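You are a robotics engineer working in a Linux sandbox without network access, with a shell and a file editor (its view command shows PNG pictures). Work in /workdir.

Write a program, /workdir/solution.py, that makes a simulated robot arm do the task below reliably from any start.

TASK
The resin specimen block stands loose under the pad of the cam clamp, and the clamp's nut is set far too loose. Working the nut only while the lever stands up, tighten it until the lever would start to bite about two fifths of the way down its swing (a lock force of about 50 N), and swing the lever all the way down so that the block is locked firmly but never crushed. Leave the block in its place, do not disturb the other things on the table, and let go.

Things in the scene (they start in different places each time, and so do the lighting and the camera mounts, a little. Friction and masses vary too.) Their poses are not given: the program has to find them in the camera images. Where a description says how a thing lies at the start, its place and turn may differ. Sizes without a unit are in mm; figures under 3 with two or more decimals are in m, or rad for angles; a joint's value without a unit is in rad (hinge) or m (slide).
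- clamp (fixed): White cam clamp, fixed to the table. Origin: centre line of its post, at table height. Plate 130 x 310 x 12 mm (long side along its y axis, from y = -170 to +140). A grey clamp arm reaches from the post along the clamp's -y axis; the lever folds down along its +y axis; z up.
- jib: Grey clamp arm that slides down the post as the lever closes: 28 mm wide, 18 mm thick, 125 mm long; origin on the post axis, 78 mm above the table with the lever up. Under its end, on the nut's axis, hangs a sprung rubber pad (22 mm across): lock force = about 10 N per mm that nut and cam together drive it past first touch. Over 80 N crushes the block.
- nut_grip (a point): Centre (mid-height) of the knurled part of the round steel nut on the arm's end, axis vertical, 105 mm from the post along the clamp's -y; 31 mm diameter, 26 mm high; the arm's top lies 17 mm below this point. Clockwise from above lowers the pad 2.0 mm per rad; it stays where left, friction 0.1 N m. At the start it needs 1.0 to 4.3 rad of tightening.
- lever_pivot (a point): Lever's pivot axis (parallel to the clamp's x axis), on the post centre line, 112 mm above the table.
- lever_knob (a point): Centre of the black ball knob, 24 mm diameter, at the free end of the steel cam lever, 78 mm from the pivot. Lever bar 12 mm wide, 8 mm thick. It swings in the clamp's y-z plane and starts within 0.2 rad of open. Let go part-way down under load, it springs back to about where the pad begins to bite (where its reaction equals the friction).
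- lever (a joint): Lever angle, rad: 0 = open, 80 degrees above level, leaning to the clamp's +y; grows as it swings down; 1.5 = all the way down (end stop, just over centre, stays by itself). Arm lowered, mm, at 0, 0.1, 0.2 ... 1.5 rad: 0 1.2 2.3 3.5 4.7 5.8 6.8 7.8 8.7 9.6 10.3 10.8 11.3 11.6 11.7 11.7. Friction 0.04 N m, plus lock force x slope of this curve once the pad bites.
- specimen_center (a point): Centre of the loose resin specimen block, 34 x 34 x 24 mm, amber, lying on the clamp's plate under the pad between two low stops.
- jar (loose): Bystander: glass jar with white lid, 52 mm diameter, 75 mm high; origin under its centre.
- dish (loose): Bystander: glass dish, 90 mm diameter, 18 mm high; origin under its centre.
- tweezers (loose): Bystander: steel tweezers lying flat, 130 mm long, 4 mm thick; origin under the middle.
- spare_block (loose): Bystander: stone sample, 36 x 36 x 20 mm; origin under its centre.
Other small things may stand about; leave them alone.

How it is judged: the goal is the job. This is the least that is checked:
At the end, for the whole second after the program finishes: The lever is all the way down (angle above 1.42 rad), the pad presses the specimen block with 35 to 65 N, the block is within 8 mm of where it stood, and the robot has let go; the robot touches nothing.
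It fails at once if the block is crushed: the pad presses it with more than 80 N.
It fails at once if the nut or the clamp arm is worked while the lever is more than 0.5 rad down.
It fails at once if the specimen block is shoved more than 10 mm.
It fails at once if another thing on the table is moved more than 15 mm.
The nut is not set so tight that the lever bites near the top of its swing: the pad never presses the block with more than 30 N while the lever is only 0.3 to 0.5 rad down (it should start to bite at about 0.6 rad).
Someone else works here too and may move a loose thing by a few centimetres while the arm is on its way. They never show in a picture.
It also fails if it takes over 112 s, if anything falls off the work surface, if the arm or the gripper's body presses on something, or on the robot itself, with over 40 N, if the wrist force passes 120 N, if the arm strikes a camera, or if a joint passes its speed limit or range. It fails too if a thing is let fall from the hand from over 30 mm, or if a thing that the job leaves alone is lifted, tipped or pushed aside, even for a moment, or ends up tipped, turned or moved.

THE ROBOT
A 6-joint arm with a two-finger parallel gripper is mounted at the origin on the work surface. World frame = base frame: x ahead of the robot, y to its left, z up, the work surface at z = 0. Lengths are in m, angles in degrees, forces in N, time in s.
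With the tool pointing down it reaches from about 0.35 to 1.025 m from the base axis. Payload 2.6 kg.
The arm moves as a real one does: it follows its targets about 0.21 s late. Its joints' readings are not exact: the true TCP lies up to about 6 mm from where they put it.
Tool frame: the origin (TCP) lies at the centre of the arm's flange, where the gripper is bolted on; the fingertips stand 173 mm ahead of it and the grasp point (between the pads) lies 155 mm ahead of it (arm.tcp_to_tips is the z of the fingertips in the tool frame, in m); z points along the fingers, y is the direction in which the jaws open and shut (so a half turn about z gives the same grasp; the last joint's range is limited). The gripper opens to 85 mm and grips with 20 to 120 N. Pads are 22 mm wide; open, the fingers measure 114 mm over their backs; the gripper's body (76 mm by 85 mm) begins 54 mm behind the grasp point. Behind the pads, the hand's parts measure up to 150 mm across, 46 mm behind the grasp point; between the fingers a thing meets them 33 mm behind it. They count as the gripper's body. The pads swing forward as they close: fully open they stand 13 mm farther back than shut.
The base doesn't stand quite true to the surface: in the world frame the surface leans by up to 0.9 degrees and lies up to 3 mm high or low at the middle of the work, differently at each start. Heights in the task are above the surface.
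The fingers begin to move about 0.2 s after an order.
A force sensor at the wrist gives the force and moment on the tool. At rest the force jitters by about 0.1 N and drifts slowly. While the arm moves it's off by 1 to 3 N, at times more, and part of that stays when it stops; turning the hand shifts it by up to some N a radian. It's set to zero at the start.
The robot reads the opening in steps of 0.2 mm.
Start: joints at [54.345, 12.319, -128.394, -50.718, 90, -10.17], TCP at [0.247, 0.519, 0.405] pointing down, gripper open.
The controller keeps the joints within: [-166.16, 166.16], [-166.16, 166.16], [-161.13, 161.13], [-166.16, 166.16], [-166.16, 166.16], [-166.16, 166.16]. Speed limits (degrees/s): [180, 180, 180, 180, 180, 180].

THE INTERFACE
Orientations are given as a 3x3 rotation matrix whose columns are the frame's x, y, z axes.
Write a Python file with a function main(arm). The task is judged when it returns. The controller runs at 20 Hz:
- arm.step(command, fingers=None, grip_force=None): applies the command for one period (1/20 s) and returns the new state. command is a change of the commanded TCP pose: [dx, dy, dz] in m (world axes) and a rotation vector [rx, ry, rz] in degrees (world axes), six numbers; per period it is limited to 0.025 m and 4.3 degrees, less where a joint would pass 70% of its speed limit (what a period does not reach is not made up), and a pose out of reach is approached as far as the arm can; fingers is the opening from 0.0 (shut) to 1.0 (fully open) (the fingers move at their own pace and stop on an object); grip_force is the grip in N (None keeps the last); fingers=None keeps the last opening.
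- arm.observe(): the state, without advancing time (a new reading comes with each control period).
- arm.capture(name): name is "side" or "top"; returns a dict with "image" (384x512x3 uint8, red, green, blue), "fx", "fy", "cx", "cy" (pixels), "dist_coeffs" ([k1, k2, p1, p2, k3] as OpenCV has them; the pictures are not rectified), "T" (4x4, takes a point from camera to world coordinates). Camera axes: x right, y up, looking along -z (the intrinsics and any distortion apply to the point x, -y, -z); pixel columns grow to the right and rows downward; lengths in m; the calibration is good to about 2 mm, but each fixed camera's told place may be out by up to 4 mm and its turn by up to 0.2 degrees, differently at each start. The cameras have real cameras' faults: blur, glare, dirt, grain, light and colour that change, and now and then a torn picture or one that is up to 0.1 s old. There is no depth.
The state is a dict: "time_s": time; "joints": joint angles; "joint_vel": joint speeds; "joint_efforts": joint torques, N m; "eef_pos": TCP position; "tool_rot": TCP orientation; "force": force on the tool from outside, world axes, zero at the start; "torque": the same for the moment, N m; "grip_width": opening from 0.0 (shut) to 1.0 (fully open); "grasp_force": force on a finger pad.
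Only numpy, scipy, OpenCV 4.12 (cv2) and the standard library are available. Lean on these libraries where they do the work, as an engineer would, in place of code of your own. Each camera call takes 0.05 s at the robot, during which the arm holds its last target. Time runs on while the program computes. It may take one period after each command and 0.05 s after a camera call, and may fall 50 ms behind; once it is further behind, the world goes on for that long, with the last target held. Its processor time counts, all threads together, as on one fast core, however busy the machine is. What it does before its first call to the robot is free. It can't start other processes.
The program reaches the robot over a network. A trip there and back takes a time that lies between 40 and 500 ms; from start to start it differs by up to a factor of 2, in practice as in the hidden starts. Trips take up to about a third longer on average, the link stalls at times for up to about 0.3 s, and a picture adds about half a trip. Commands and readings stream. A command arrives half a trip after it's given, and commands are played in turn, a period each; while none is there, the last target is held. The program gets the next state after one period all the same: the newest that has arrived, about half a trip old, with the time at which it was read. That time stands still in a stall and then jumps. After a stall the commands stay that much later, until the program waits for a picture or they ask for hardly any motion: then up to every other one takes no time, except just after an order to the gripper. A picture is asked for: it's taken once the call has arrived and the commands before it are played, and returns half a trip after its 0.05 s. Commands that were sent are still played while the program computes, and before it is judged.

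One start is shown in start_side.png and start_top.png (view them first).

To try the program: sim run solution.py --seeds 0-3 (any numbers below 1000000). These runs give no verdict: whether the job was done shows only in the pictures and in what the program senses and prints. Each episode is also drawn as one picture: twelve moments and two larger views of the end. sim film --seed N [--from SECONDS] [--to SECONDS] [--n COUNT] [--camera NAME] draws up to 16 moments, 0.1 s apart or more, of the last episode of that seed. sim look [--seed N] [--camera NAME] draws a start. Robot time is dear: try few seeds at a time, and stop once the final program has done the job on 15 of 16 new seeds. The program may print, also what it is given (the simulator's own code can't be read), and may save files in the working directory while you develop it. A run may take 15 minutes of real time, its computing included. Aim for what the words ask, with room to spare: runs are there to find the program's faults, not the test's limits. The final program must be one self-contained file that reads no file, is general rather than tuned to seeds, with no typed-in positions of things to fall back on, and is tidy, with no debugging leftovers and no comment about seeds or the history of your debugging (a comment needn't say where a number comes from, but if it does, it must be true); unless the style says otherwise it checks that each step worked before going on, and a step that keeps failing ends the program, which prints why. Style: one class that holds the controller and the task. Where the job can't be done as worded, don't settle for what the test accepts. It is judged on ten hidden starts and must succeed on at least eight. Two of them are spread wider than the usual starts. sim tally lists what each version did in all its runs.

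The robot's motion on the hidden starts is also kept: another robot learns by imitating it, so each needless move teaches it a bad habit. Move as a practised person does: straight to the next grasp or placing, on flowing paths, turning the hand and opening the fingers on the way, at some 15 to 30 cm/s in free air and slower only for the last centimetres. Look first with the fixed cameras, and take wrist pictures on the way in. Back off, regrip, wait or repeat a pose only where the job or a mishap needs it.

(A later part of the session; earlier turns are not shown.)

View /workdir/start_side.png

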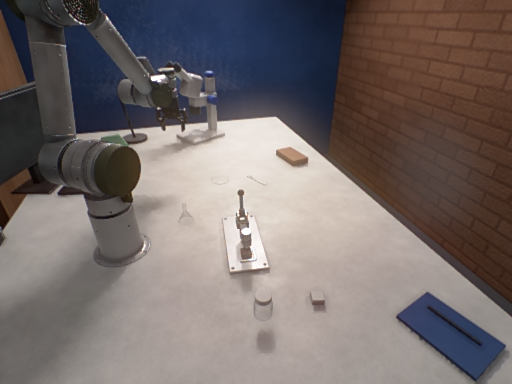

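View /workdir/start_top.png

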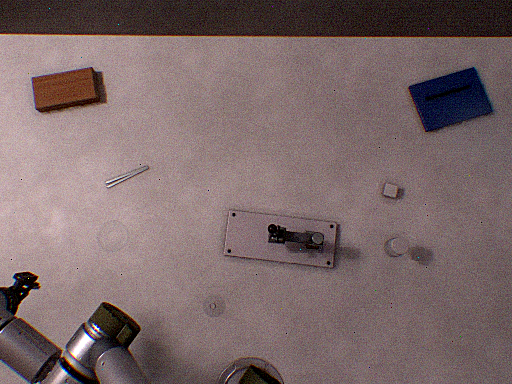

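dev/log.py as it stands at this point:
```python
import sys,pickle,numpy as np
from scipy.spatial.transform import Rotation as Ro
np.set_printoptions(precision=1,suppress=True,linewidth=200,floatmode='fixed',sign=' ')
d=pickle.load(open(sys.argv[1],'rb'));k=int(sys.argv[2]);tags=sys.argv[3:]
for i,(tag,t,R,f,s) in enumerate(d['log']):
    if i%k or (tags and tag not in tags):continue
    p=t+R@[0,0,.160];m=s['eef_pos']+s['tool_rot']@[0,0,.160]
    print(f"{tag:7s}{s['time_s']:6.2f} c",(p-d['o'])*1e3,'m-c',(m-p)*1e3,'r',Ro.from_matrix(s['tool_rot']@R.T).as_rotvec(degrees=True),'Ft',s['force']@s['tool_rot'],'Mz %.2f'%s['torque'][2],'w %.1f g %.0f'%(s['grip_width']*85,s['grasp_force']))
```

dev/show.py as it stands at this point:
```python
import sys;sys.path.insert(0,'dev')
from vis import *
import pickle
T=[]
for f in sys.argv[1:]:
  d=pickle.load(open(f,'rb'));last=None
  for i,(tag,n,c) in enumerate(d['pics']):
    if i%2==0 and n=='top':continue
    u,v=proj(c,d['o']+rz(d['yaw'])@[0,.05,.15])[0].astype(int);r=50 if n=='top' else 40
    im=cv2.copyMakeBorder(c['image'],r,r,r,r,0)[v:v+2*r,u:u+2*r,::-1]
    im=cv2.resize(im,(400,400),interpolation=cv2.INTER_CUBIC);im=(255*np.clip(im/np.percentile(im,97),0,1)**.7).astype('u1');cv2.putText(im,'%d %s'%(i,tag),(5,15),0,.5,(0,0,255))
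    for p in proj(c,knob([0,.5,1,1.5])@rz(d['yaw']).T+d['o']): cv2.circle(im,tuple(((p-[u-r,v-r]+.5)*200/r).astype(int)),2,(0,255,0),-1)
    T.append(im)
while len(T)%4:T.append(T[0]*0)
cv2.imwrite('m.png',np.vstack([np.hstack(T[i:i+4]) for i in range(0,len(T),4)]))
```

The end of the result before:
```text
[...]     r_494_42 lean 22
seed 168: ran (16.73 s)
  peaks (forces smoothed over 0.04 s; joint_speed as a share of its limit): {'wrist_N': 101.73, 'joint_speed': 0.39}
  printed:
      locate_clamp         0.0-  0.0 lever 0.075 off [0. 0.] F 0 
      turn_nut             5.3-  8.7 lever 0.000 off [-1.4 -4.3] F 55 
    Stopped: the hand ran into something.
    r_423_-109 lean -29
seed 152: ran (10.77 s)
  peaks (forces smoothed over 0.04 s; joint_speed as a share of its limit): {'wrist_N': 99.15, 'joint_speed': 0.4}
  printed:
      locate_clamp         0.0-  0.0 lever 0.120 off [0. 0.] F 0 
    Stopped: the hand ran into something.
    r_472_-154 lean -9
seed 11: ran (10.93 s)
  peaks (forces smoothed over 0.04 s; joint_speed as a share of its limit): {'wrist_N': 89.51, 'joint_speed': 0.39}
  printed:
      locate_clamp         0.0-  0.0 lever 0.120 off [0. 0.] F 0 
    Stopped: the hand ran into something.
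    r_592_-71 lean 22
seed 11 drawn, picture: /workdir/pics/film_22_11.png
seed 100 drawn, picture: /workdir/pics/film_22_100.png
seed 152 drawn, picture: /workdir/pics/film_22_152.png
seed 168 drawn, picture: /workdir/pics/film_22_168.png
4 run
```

```bash
cd /workdir; for f in r_472_-154 r_592_-71; do python3 dev/log.py data/$f.pkl 2 | awk '$2>4.6'; echo; done;  python3 dev/log.py data/r_423_-109.pkl 2 | awk '$2>5.5'; python3 dev/show.py data/r_494_42.pkl
```

View /workdir/m.png

```text
transit  4.64 c [ -15.2 -103.9  139.1] m-c [ 3.2 -2.3 57.4] r [-0.4 -0.4  0.1] Ft [-3.4  6.4  0.1] Mz 0.20 w 63.9 g 0
transit  4.74 c [ -15.2 -103.9  128.5] m-c [ 3.1 -2.9 50.3] r [-0.4 -0.4  0.0] Ft [-4.2  6.1  0.4] Mz 0.21 w 63.9 g 0
transit  4.84 c [ -15.2 -103.9  121.2] m-c [ 3.1 -3.0 40.9] r [-0.3 -0.4 -0.0] Ft [-3.5  5.2  0.6] Mz 0.18 w 63.9 g 0
transit  4.94 c [ -15.2 -103.9  116.5] m-c [ 3.0 -3.0 31.2] r [-0.3 -0.3 -0.0] Ft [-3.8  5.6  1.3] Mz 0.20 w 63.9 g 0
transit  5.04 c [ -15.2 -103.9  113.6] m-c [ 2.9 -3.0 22.6] r [-0.3 -0.3 -0.0] Ft [-4.1  5.8  1.3] Mz 0.19 w 63.9 g 0
transit  5.14 c [ -15.2 -103.9  112.3] m-c [ 2.9 -3.0 15.6] r [-0.3 -0.3 -0.0] Ft [-3.3  5.6  0.5] Mz 0.19 w 63.9 g 0
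transit  5.24 c [ -15.2 -103.9  112.0] m-c [ 2.2 -2.4  9.3] r [-0.2 -0.2 -0.0] Ft [-3.3  6.2  0.5] Mz 0.19 w 63.9 g 0
turn_nu  5.34 c [ -15.2 -103.9  112.0] m-c [ 1.3 -1.6  4.6] r [-0.1 -0.1 -0.1] Ft [-3.7  6.2  0.5] Mz 0.20 w 63.9 g 0
turn_nu  5.44 c [ -15.2 -103.9  113.5] m-c [ 0.8 -1.2  0.6] r [-0.1 -0.1 -0.1] Ft [-3.4  5.8  0.5] Mz 0.20 w 63.9 g 0
turn_nu  5.54 c [ -15.2 -103.9  115.1] m-c [ 0.6 -1.0 -2.1] r [-0.1 -0.1 -0.1] Ft [-3.5  5.9  0.8] Mz 0.18 w 63.9 g 0
turn_nu  5.64 c [ -15.2 -103.9  116.6] m-c [ 0.4 -0.8 -3.9] r [-0.0 -0.0 -0.1] Ft [-3.5  6.2  0.8] Mz 0.20 w 61.5 g 0
turn_nu  5.74 c [ -15.2 -103.9  117.4] m-c [ 0.3 -0.8 -4.7] r [-0.0 -0.0 -0.1] Ft [-3.6  6.1  1.2] Mz 0.20 w 47.3 g 0
turn_nu  5.84 c [ -15.2 -103.9  117.4] m-c [ 0.1 -0.7 -4.4] r [-0.0  0.0 -0.1] Ft [-3.8  6.3  0.9] Mz 0.18 w 32.2 g 0
turn_nu  5.94 c [ -15.1 -103.9  116.8] m-c [ 0.2 -0.1 -2.6] r [ 0.2 -0.0 -0.1] Ft [ 3.3  1.9  9.6] Mz 0.20 w 29.2 g 44
turn_nu  6.04 c [ -15.1 -104.0  116.2] m-c [ 0.1 -0.1 -0.9] r [ 0.1 -0.0  0.3] Ft [  4.3   2.7  12.0] Mz 0.20 w 29.2 g 44
turn_nu  6.14 c [ -15.0 -104.0  116.1] m-c [ 0.1 -0.0 -0.8] r [ 0.1  0.0  2.5] Ft [  6.0   3.2  13.3] Mz 0.17 w 29.2 g 44
turn_nu  6.24 c [ -15.0 -104.0  116.0] m-c [ 0.0  0.0 -0.7] r [ 0.1 -0.0  7.2] Ft [  6.2   3.0  13.1] Mz 0.24 w 29.2 g 44
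turn_nu  6.33 c [ -15.0 -104.0  116.0] m-c [ 0.1  0.1 -0.7] r [ 0.1 -0.0 13.3] Ft [  6.4   2.2  13.7] Mz 0.32 w 29.2 g 44
turn_nu  6.44 c [ -14.9 -103.9  116.0] m-c [ 0.2  0.3 -0.6] r [ 0.2 -0.1 17.9] Ft [  6.2   0.4  13.3] Mz 0.33 w 29.2 g 44
turn_nu  6.54 c [ -14.8 -103.8  116.0] m-c [ 0.5  0.6 -0.6] r [ 0.2 -0.2 20.7] Ft [ 6.4 -2.9 14.1] Mz 0.37 w 29.2 g 44
turn_nu  6.64 c [ -14.6 -103.5  116.0] m-c [ 0.9  0.9 -0.6] r [ 0.3 -0.3 22.0] Ft [ 7.2 -6.5 16.2] Mz 0.38 w 29.2 g 44
turn_nu  6.74 c [ -14.2 -103.1  116.0] m-c [ 1.2  1.1 -0.5] r [ 0.4 -0.4 22.5] Ft [  8.8 -10.9  18.7] Mz 0.39 w 29.2 g 44
turn_nu  6.84 c [ -13.7 -102.7  116.0] m-c [ 1.5  1.2 -0.4] r [ 0.5 -0.6 22.8] Ft [ 11.0 -16.2  23.0] Mz 0.41 w 29.2 g 43
turn_nu  6.94 c [ -13.0 -102.2  116.1] m-c [ 1.7  1.2 -0.3] r [ 0.5 -0.7 22.9] Ft [ 12.6 -21.7  28.2] Mz 0.44 w 29.2 g 43
turn_nu  7.04 c [ -12.3 -101.8  116.3] m-c [ 1.9  1.1 -0.2] r [ 0.5 -0.8 22.9] Ft [ 14.6 -29.3  32.5] Mz 0.44 w 29.2 g 43
turn_nu  7.14 c [ -11.5 -101.3  116.4] m-c [ 2.0  1.0 -0.1] r [ 0.5 -0.9 23.0] Ft [ 12.6 -34.7  36.7] Mz 0.50 w 29.0 g 42
turn_nu  7.24 c [ -10.7 -100.9  116.6] m-c [ 2.2  0.8 -0.0] r [ 0.4 -0.9 23.0] Ft [  9.3 -38.6  39.9] Mz 0.51 w 29.0 g 42
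turn_nu  7.34 c [  -9.8 -100.6  116.9] m-c [ 2.3  0.6  0.0] r [ 0.4 -1.0 23.0] Ft [  6.2 -43.4  45.7] Mz 0.53 w 29.0 g 43
turn_nu  7.44 c [  -8.9 -100.4  117.1] m-c [ 2.4  0.3  0.1] r [ 0.3 -1.0 23.0] Ft [  3.1 -47.8  50.3] Mz 0.54 w 29.0 g 43
turn_nu  7.54 c [  -7.9 -100.3  117.4] m-c [ 2.5 -0.0  0.1] r [ 0.3 -1.0 23.0] Ft [ -1.5 -52.3  53.6] Mz 0.56 w 28.8 g 43
turn_nu  7.64 c [  -6.9 -100.4  117.6] m-c [ 2.5 -0.4  0.0] r [ 0.3 -1.0 23.0] Ft [ -6.7 -55.9  56.7] Mz 0.56 w 28.8 g 43

transit  4.67 c [-79.6 -68.4 117.7] m-c [ 4.3 -2.5 48.8] r [-0.3 -0.5  0.0] Ft [-3.0 -1.5  0.2] Mz 0.04 w 63.9 g 0
transit  4.77 c [-79.6 -68.4 114.3] m-c [ 4.3 -2.6 37.1] r [-0.2 -0.5 -0.0] Ft [-3.4 -1.6  0.5] Mz 0.01 w 63.9 g 0
transit  4.87 c [-79.6 -68.4 112.6] m-c [ 4.2 -2.6 26.7] r [-0.2 -0.4 -0.0] Ft [-2.5 -1.3  0.1] Mz 0.03 w 63.9 g 0
transit  4.97 c [-79.6 -68.4 112.1] m-c [ 4.2 -2.6 18.3] r [-0.2 -0.4 -0.0] Ft [-2.2 -1.1  0.2] Mz 0.03 w 63.9 g 0
transit  5.07 c [-79.6 -68.4 112.0] m-c [ 3.5 -2.2 11.3] r [-0.2 -0.4 -0.0] Ft [-3.1 -1.3 -0.2] Mz 0.02 w 63.9 g 0
turn_nu  5.16 c [-79.6 -68.4 112.8] m-c [ 2.2 -1.6  5.4] r [-0.1 -0.2 -0.0] Ft [-2.7 -1.5  0.2] Mz 0.03 w 63.9 g 0
turn_nu  5.27 c [-79.6 -68.4 114.3] m-c [ 1.4 -1.2  0.4] r [-0.1 -0.1 -0.1] Ft [-2.3 -1.4 -0.1] Mz 0.02 w 63.9 g 0
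turn_nu  5.37 c [-79.6 -68.4 115.9] m-c [ 1.0 -1.0 -2.6] r [-0.0 -0.1 -0.1] Ft [-2.8 -1.4 -0.2] Mz 0.01 w 63.9 g 0
turn_nu  5.47 c [-79.6 -68.4 117.4] m-c [ 0.7 -0.8 -4.8] r [-0.0 -0.1 -0.1] Ft [-2.9 -1.3  0.1] Mz 0.02 w 63.9 g 0
turn_nu  5.57 c [-79.6 -68.4 117.4] m-c [ 0.7 -0.8 -4.7] r [-0.0 -0.1 -0.1] Ft [-2.6 -1.4  0.1] Mz 0.04 w 53.4 g 0
turn_nu  5.67 c [-79.6 -68.4 117.4] m-c [ 0.5 -0.7 -4.7] r [-0.0 -0.0 -0.1] Ft [-2.7 -1.5 -0.2] Mz 0.02 w 38.5 g 0
turn_nu  5.77 c [-79.6 -68.4 117.4] m-c [-0.1 -1.1 -3.8] r [-0.0  0.1 -0.1] Ft [ 2.8  1.0  7.8] Mz 0.04 w 29.3 g 45
turn_nu  5.87 c [-79.7 -68.8 116.4] m-c [-0.1 -0.7 -1.3] r [-0.0  0.1 -0.0] Ft [ 3.5  1.4  8.7] Mz 0.05 w 29.3 g 45
turn_nu  5.97 c [-79.7 -69.1 116.1] m-c [-0.2 -0.4 -0.9] r [-0.0  0.1  1.0] Ft [  8.5   0.8  15.1] Mz 0.03 w 29.3 g 45
turn_nu  6.07 c [-79.8 -69.2 116.0] m-c [-0.1 -0.2 -0.8] r [ 0.0  0.2  4.5] Ft [  9.4   0.9  15.6] Mz 0.02 w 29.3 g 44
turn_nu  6.17 c [-79.8 -69.3 115.9] m-c [-0.1 -0.2 -0.7] r [  0.0   0.2  10.5] Ft [  9.5   0.8  15.5] Mz 0.03 w 29.3 g 44
turn_nu  6.27 c [-79.9 -69.3 115.9] m-c [-0.0 -0.1 -0.7] r [  0.0   0.2  17.1] Ft [  9.3   0.6  15.7] Mz 0.10 w 29.3 g 44
turn_nu  6.37 c [-79.9 -69.4 115.9] m-c [ 0.0  0.1 -0.7] r [  0.1   0.1  22.6] Ft [ 9.5 -0.4 15.8] Mz 0.11 w 29.3 g 44
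turn_nu  6.46 c [-79.8 -69.3 115.8] m-c [ 0.2  0.3 -0.6] r [  0.1   0.1  26.5] Ft [ 9.6 -2.5 16.9] Mz 0.13 w 29.3 g 44
turn_nu  6.56 c [-79.7 -69.1 115.8] m-c [ 0.4  0.6 -0.6] r [  0.2   0.0  28.5] Ft [10.2 -6.9 17.3] Mz 0.16 w 29.3 g 44
turn_nu  6.66 c [-79.6 -68.9 115.8] m-c [ 0.6  0.9 -0.5] r [ 0.2 -0.1 29.4] Ft [ 10.6 -11.3  19.5] Mz 0.16 w 29.3 g 44
turn_nu  6.77 c [-79.3 -68.5 115.9] m-c [ 0.8  1.1 -0.5] r [ 0.3 -0.2 29.1] Ft [ 11.4 -16.7  22.1] Mz 0.19 w 29.3 g 44
turn_nu  6.87 c [-79.0 -68.0 115.9] m-c [ 1.0  1.1 -0.4] r [ 0.4 -0.3 29.3] Ft [ 12.1 -22.3  25.5] Mz 0.20 w 29.3 g 44
turn_nu  6.97 c [-78.5 -67.6 116.0] m-c [ 1.2  1.1 -0.4] r [ 0.5 -0.4 29.3] Ft [ 13.2 -29.2  29.6] Mz 0.21 w 29.3 g 44
turn_nu  7.07 c [-78.1 -67.1 116.1] m-c [ 1.3  1.0 -0.3] r [ 0.6 -0.5 29.3] Ft [ 10.6 -34.8  32.7] Mz 0.21 w 29.2 g 43
turn_nu  7.16 c [-77.5 -66.7 116.3] m-c [ 1.3  1.0 -0.2] r [ 0.6 -0.6 29.9] Ft [  8.4 -39.8  34.7] Mz 0.24 w 29.2 g 43
turn_nu  7.27 c [-77.0 -66.3 116.4] m-c [ 1.4  0.9 -0.1] r [ 0.6 -0.7 29.4] Ft [  5.3 -46.7  39.2] Mz 0.28 w 29.2 g 43
turn_nu  7.37 c [-76.4 -66.0 116.6] m-c [ 1.6  0.7 -0.1] r [ 0.5 -0.7 29.4] Ft [  1.2 -49.5  43.4] Mz 0.28 w 29.2 g 43
turn_nu  7.46 c [-75.8 -65.8 116.8] m-c [ 1.6  0.5 -0.1] r [ 0.5 -0.7 29.9] Ft [ -2.5 -52.3  46.5] Mz 0.31 w 29.2 g 43
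turn_nu  7.57 c [-75.2 -65.6 117.0] m-c [ 1.7  0.3 -0.0] r [ 0.4 -0.8 29.3] Ft [ -8.0 -54.7  50.8] Mz 0.31 w 29.2 g 43
turn_nu  7.67 c [-74.5 -65.5 117.3] m-c [ 1.8  0.0 -0.0] r [ 0.4 -0.8 28.4] Ft [-13.9 -56.6  55.1] Mz 0.33 w 29.2 g 43

turn_nu  5.56 c [ 50.1 -92.3 115.5] m-c [ 0.9 -1.0 -2.0] r [-0.1 -0.1 -0.1] Ft [ 1.5  1.5  0.8] Mz -0.03 w 63.9 g 0
turn_nu  5.66 c [ 50.1 -92.3 116.9] m-c [ 0.6 -0.8 -4.2] r [-0.0 -0.1 -0.1] Ft [ 1.5  1.4  0.7] Mz -0.04 w 63.9 g 0
turn_nu  5.76 c [ 50.1 -92.3 116.9] m-c [ 0.6 -0.8 -4.1] r [-0.0 -0.1 -0.1] Ft [ 1.4  1.6  0.6] Mz -0.04 w 53.4 g 0
turn_nu  5.85 c [ 50.1 -92.3 116.9] m-c [ 0.5 -0.7 -4.1] r [-0.0 -0.0 -0.1] Ft [ 1.3  1.5  0.6] Mz -0.04 w 39.7 g 0
turn_nu  5.96 c [ 49.9 -92.9 116.3] m-c [-0.9 -2.4 -2.7] r [-0.4  0.3 -0.2] Ft [  5.9  12.6   5.5] Mz -0.08 w 29.3 g 46
turn_nu  6.05 c [ 49.5 -93.7 115.6] m-c [-0.6 -1.6 -1.3] r [-0.4  0.3 -0.1] Ft [  7.9  11.4   8.2] Mz -0.11 w 29.3 g 45
turn_nu  6.16 c [ 49.3 -94.3 115.5] m-c [-0.4 -1.0 -0.6] r [-0.4  0.3  1.0] Ft [  8.0  11.9   7.9] Mz -0.07 w 29.3 g 45
turn_nu  6.26 c [ 49.2 -94.7 115.5] m-c [-0.3 -0.6 -0.6] r [-0.4  0.3  4.5] Ft [  8.8  12.0   8.5] Mz -0.07 w 29.3 g 45
turn_nu  6.35 c [ 49.1 -94.9 115.5] m-c [-0.2 -0.4 -0.6] r [-0.4  0.3 10.4] Ft [  8.7  11.5   8.5] Mz -0.07 w 29.3 g 45
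turn_nu  6.45 c [ 49.0 -95.0 115.5] m-c [-0.1 -0.3 -0.6] r [-0.3  0.3 17.1] Ft [ 8.1  9.9  8.0] Mz 0.04 w 29.3 g 45
turn_nu  6.56 c [ 49.0 -95.1 115.5] m-c [-0.1 -0.2 -0.6] r [-0.2  0.3 22.6] Ft [ 7.6  7.2  7.6] Mz 0.06 w 29.3 g 45
turn_nu  6.66 c [ 48.9 -95.2 115.5] m-c [ 0.0 -0.0 -0.6] r [-0.2  0.3 26.2] Ft [ 7.2  4.9  7.5] Mz 0.05 w 29.3 g 45
turn_nu  6.76 c [ 49.0 -95.2 115.5] m-c [ 0.1  0.1 -0.6] r [-0.2  0.2 28.0] Ft [ 8.5  2.8  7.5] Mz 0.06 w 29.3 g 45
turn_nu  6.86 c [ 49.0 -95.1 115.5] m-c [ 0.3  0.3 -0.6] r [-0.1  0.2 28.8] Ft [ 9.3  0.3  9.2] Mz 0.07 w 29.3 g 45
turn_nu  6.96 c [ 49.1 -95.0 115.5] m-c [ 0.4  0.3 -0.6] r [-0.1  0.1 29.2] Ft [ 9.9 -1.7  9.7] Mz 0.05 w 29.3 g 45
turn_nu  7.06 c [ 49.3 -94.9 115.5] m-c [ 0.5  0.4 -0.5] r [-0.1  0.1 29.3] Ft [11.3 -4.7 10.8] Mz 0.06 w 29.3 g 45
turn_nu  7.16 c [ 49.5 -94.7 115.5] m-c [ 0.6  0.4 -0.5] r [-0.0  0.0 29.3] Ft [11.9 -8.1 13.2] Mz 0.08 w 29.3 g 45
turn_nu  7.26 c [ 49.7 -94.6 115.6] m-c [ 0.6  0.3 -0.5] r [-0.0 -0.0 29.4] Ft [ 12.5 -12.0  15.4] Mz 0.06 w 29.3 g 45
turn_nu  7.35 c [ 50.0 -94.5 115.6] m-c [ 0.6  0.3 -0.5] r [ 0.0 -0.1 29.9] Ft [ 11.5 -15.9  18.0] Mz 0.06 w 29.3 g 44
turn_nu  7.46 c [ 50.3 -94.3 115.7] m-c [ 0.7  0.2 -0.4] r [ 0.0 -0.2 29.3] Ft [ 11.0 -20.6  20.6] Mz 0.07 w 29.3 g 44
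turn_nu  7.56 c [ 50.5 -94.3 115.8] m-c [ 0.7  0.1 -0.4] r [ 0.0 -0.2 29.3] Ft [  9.1 -26.0  23.3] Mz 0.08 w 29.3 g 44
turn_nu  7.65 c [ 50.8 -94.2 115.8] m-c [ 0.7  0.0 -0.4] r [ 0.0 -0.2 29.9] Ft [  6.6 -30.6  26.6] Mz 0.07 w 29.3 g 44
turn_nu  7.76 c [ 51.1 -94.2 115.9] m-c [ 0.7 -0.1 -0.4] r [ 0.0 -0.3 29.2] Ft [  3.4 -34.8  29.5] Mz 0.08 w 29.3 g 44
turn_nu  7.85 c [ 51.4 -94.3 116.0] m-c [ 0.7 -0.2 -0.4] r [ 0.0 -0.3 29.0] Ft [ -0.9 -35.1  31.3] Mz 0.10 w 29.3 g 44
turn_nu  7.96 c [ 51.7 -94.4 116.1] m-c [ 0.7 -0.3 -0.4] r [ 0.0 -0.3 25.4] Ft [ -5.9 -35.9  34.6] Mz 0.09 w 29.3 g 44
turn_nu  8.06 c [ 52.0 -94.5 116.2] m-c [ 0.7 -0.4 -0.4] r [ 0.0 -0.3 19.8] Ft [-10.4 -35.9  37.0] Mz 0.07 w 29.3 g 43
turn_nu  8.16 c [ 52.3 -94.7 116.2] m-c [ 0.7 -0.5 -0.4] r [ 0.0 -0.3 13.3] Ft [-14.7 -35.2  38.3] Mz 0.08 w 29.3 g 43
turn_nu  8.26 c [ 52.3 -94.7 116.2] m-c [ 0.9 -0.7 -0.4] r [ 0.0 -0.3  7.5] Ft [-17.7 -34.3  38.7] Mz 0.08 w 29.3 g 43
turn_nu  8.36 c [ 52.3 -94.7 116.2] m-c [ 1.0 -0.9 -0.4] r [ 0.1 -0.3  3.6] Ft [-18.9 -31.9  38.0] Mz 0.06 w 29.3 g 43
turn_nu  8.45 c [ 52.3 -94.7 116.2] m-c [ 1.1 -1.0 -0.5] r [ 0.1 -0.3  1.6] Ft [-19.4 -30.7  36.7] Mz 0.06 w 29.3 g 43
turn_nu  8.56 c [ 52.3 -94.7 116.2] m-c [ 1.1 -1.1 -0.5] r [ 0.1 -0.2  0.5] Ft [-19.3 -29.3  35.5] Mz 0.06 w 29.3 g 43
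turn_nu  8.65 c [ 52.3 -94.7 116.2] m-c [-1.1  0.1 -0.7] r [ 0.1 -0.0  0.1] Ft [ 3.8  2.2  1.2] Mz -0.07 w 38.8 g 0
go_to_r  8.76 c [ 52.3 -94.7 116.2] m-c [-1.0 -0.4 -1.1] r [ 0.1  0.0 -0.1] Ft [ 3.5 -1.0  1.0] Mz -0.07 w 54.8 g 0
go_to_r  8.85 c [ 52.3 -94.7 117.2] m-c [-1.0 -0.2 -2.2] r [ 0.1  0.1 -0.1] Ft [ 3.4 -1.0  0.7] Mz -0.09 w 63.9 g 0
go_to_r  8.96 c [ 52.2 -94.6 122.2] m-c [-0.9  0.3 -7.5] r [ 0.2  0.1 -0.4] Ft [ 2.6 -1.0  0.9] Mz -0.09 w 63.9 g 0
go_to_r  9.05 c [ 51.9 -94.1 130.9] m-c [ -0.6   0.0 -16.4] r [ 0.5  0.2 -2.3] Ft [ 2.9 -0.9  0.6] Mz -0.08 w 63.9 g 0
go_to_r  9.16 c [ 51.1 -92.8 139.3] m-c [  0.1  -0.9 -24.6] r [ 1.3  0.2 -6.7] Ft [ 2.7 -0.9  0.9] Mz -0.08 w 63.9 g 0
go_to_r  9.26 c [ 50.0 -91.1 145.0] m-c [  1.6  -2.7 -28.3] r [  2.4   0.2 -13.0] Ft [ 2.7 -0.9  1.2] Mz -0.08 w 63.9 g 0
go_to_r  9.36 c [ 48.8 -89.2 149.6] m-c [  3.0  -4.8 -27.6] r [  3.5  -0.1 -19.3] Ft [ 2.8 -0.8  1.5] Mz -0.09 w 63.9 g 0
go_to_r  9.46 c [ 47.5 -87.3 154.2] m-c [  5.2  -6.9 -23.5] r [  4.2  -0.7 -23.9] Ft [ 2.3 -1.1  0.9] Mz -0.08 w 63.9 g 0
go_to_r  9.56 c [ 46.3 -85.4 158.9] m-c [  8.3  -9.3 -18.8] r [  4.6  -1.5 -26.6] Ft [ 2.1 -1.7  0.5] Mz -0.09 w 63.9 g 0
go_to_r  9.66 c [ 45.1 -83.5 163.5] m-c [  7.9  -9.2 -18.2] r [  5.0  -1.9 -27.8] Ft [ 2.5 -0.8 -0.2] Mz -0.09 w 63.9 g 0
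go_to_r  9.76 c [ 43.9 -81.6 168.1] m-c [  7.0  -8.6 -19.0] r [  5.2  -2.3 -28.3] Ft [ 3.5 -0.9  1.3] Mz -0.08 w 63.9 g 0
go_to_r  9.86 c [ 42.7 -79.7 172.7] m-c [  7.2  -8.7 -18.7] r [  5.3  -2.9 -28.4] Ft [ 3.2 -0.7  0.5] Mz -0.08 w 63.9 g 0
go_to_r  9.96 c [ 41.5 -77.8 177.4] m-c [  7.2  -8.6 -18.6] r [  5.4  -3.5 -28.3] Ft [ 3.4 -0.5  0.5] Mz -0.10 w 63.9 g 0
go_to_r 10.06 c [ 40.3 -75.9 182.0] m-c [  7.2  -8.6 -18.6] r [  5.5  -4.1 -28.2] Ft [ 3.2  0.1  0.3] Mz -0.08 w 63.9 g 0
go_to_r 10.14 c [ 39.0 -74.1 186.6] m-c [  7.4  -8.9 -19.4] r [  5.8  -4.8 -29.2] Ft [ 3.3  0.0  0.7] Mz -0.09 w 63.9 g 0
go_to_r 10.26 c [ 37.8 -72.1 191.2] m-c [  7.3  -8.7 -18.6] r [  5.6  -5.3 -27.9] Ft [ 2.9  0.4  1.6] Mz -0.10 w 63.9 g 0
go_to_r 10.36 c [ 35.6 -68.4 195.3] m-c [  8.3 -10.4 -17.9] r [  6.3  -5.7 -26.8] Ft [ 3.2  0.6  1.2] Mz -0.10 w 63.9 g 0
go_to_r 10.46 c [ 31.1 -60.3 197.8] m-c [ 11.6 -16.6 -15.8] r [  8.5  -5.7 -23.3] Ft [ 3.4  0.5  0.6] Mz -0.09 w 63.9 g 0
go_to_r 10.55 c [ 24.0 -47.2 198.7] m-c [ 17.7 -28.0 -12.4] r [ 12.4  -4.8 -17.6] Ft [ 3.6  1.2  1.1] Mz -0.08 w 63.9 g 0
go_to_r 10.66 c [ 15.6 -31.7 198.8] m-c [ 24.7 -41.1  -7.2] r [16.6 -2.7 -9.8] Ft [ 3.6  0.7  1.3] Mz -0.09 w 63.9 g 0
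go_to_r 10.75 c [  7.8 -17.3 198.4] m-c [ 30.8 -52.2  -1.5] r [19.6 -0.8 -4.0] Ft [ 3.6  1.8  1.8] Mz -0.10 w 63.9 g 0
go_to_r 10.86 c [  2.0  -6.6 196.9] m-c [ 33.4 -54.9   5.9] r [ 18.9   0.6   0.2] Ft [ 3.0  1.8  0.5] Mz -0.10 w 63.9 g 0
go_to_r 10.96 c [ -1.6  -0.0 194.2] m-c [ 30.9 -49.3   8.7] r [ 15.4   1.4   1.8] Ft [ 4.6  0.1  1.3] Mz -0.09 w 63.9 g 0
go_to_r 11.06 c [ -3.8   4.0 191.4] m-c [ 25.5 -39.0   9.8] r [ 10.5   1.3   1.7] Ft [ 3.6  1.1  2.4] Mz -0.11 w 63.9 g 0
go_to_r 11.16 c [ -5.1   6.5 189.5] m-c [ 19.5 -27.4   9.7] r [ 6.0  0.9  1.1] Ft [ 2.6  1.5  1.8] Mz -0.12 w 63.9 g 0
go_to_r 11.26 c [ -5.6   7.3 188.9] m-c [ 14.2 -17.2   8.6] r [ 2.9  0.4  0.7] Ft [ 3.4  1.4  1.2] Mz -0.13 w 63.9 g 0
go_to_r 11.36 c [ -5.7   7.4 188.8] m-c [10.3 -9.7  7.0] r [ 1.3 -0.0  0.4] Ft [ 2.7  0.8  2.0] Mz -0.11 w 63.9 g 0
try_lev 11.46 c [ -5.7   7.4 188.8] m-c [ 6.7 -5.1  5.0] r [ 0.5 -0.3  0.2] Ft [ 3.0  1.8  1.9] Mz -0.13 w 63.9 g 0
try_lev 11.56 c [ -5.7   7.4 188.8] m-c [ 3.8 -2.4  2.6] r [ 0.2 -0.2  0.1] Ft [ 3.4  1.7  1.6] Mz -0.11 w 63.9 g 0
try_lev 11.66 c [ -5.7   7.4 188.8] m-c [ 2.2 -1.2  1.2] r [ 0.1 -0.1  0.0] Ft [ 3.4  1.4  1.8] Mz -0.12 w 63.9 g 0
try_lev 11.76 c [ -5.7   7.4 188.8] m-c [ 1.4 -0.7  0.6] r [ 0.0 -0.1 -0.0] Ft [ 3.8  1.5  1.9] Mz -0.10 w 63.9 g 0
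try_lev 11.86 c [ -5.7   7.4 188.8] m-c [ 0.9 -0.4  0.2] r [ 0.0 -0.1 -0.0] Ft [ 3.5  1.5  2.1] Mz -0.13 w 53.4 g 0
try_lev 11.96 c [ -5.7   7.4 188.8] m-c [ 0.7 -0.2  0.0] r [-0.0 -0.0 -0.0] Ft [ 3.7  1.6  1.9] Mz -0.10 w 38.5 g 0
try_lev 12.06 c [ -5.7   7.4 188.8] m-c [ 0.5 -0.2 -0.0] r [-0.0 -0.0 -0.0] Ft [ 1.1  4.4 -0.7] Mz -0.71 w 23.4 g 3
try_lev 12.15 c [ -5.6   7.5 188.8] m-c [ 0.3 -0.2  0.1] r [-0.1 -0.0 -0.0] Ft [ 3.7  3.2 -1.2] Mz -0.32 w 22.3 g 23
try_lev 12.26 c [ -5.8   7.9 188.7] m-c [ 0.4 -0.6  0.2] r [-0.1 -0.0 -0.0] Ft [ 4.0  3.4 -0.1] Mz -0.36 w 22.3 g 23
try_lev 12.36 c [ -7.1  10.3 188.0] m-c [ 1.7 -3.0  0.9] r [-0.1 -0.0 -0.0] Ft [ 4.0  3.7 -0.3] Mz -0.37 w 22.3 g 23
try_lev 12.46 c [ -9.9  15.5 186.2] m-c [ 4.5 -8.3  2.6] r [-0.1 -0.0 -0.0] Ft [ 4.2  3.8 -0.6] Mz -0.39 w 22.3 g 23
try_lev 12.56 c [-13.7  22.5 183.3] m-c [  8.3 -15.2   5.6] r [-0.1 -0.0 -0.0] Ft [ 4.7  3.9  0.6] Mz -0.38 w 22.3 g 23
try_lev 12.66 c [-17.5  29.5 179.3] m-c [ 11.8 -21.6   9.5] r [-0.1 -0.1 -0.1] Ft [ 5.1  4.7  1.5] Mz -0.46 w 22.3 g 23
try_lev 12.76 c [-21.0  36.1 174.4] m-c [ 14.0 -25.6  13.8] r [-0.1 -0.1 -0.1] Ft [ 5.6  4.7  1.6] Mz -0.52 w 22.3 g 23
try_lev 12.86 c [-24.2  42.2 168.7] m-c [ 14.8 -27.1  18.2] r [-0.2 -0.2 -0.1] Ft [ 7.8  5.4  0.2] Mz -0.66 w 22.3 g 23
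try_lev 12.96 c [-27.1  47.6 162.2] m-c [ 14.4 -26.2  22.1] r [-0.2 -0.2 -0.1] Ft [ 8.1  6.9 -4.3] Mz -0.73 w 22.3 g 23
try_lev 13.06 c [-29.7  52.4 155.0] m-c [ 13.4 -24.3  25.5] r [-0.2 -0.2 -0.0] Ft [ 7.7  8.8 -5.7] Mz -0.87 w 22.3 g 23
try_lev 13.16 c [-31.7  56.3 147.7] m-c [ 12.0 -21.7  28.2] r [-0.3 -0.1 -0.0] Ft [ 7.1 12.0 -9.0] Mz -1.31 w 22.3 g 24
try_lev 13.26 c [-33.0  58.9 141.9] m-c [ 10.8 -18.8  29.0] r [-0.5 -0.1 -0.0] Ft [  4.6  26.3 -16.9] Mz -3.17 w 22.3 g 25
try_lev 13.35 c [-33.4  60.2 139.1] m-c [ 10.1 -16.8  28.1] r [-1.2 -0.1 -0.1] Ft [  2.9  50.6 -30.8] Mz -6.37 w 22.3 g 29
try_lev 13.46 c [-33.2  60.6 138.5] m-c [  8.2 -13.0  22.2] r [-1.6 -0.1 -0.2] Ft [ -7.2  81.9 -54.6] Mz -10.94 w 22.4 g 41
```

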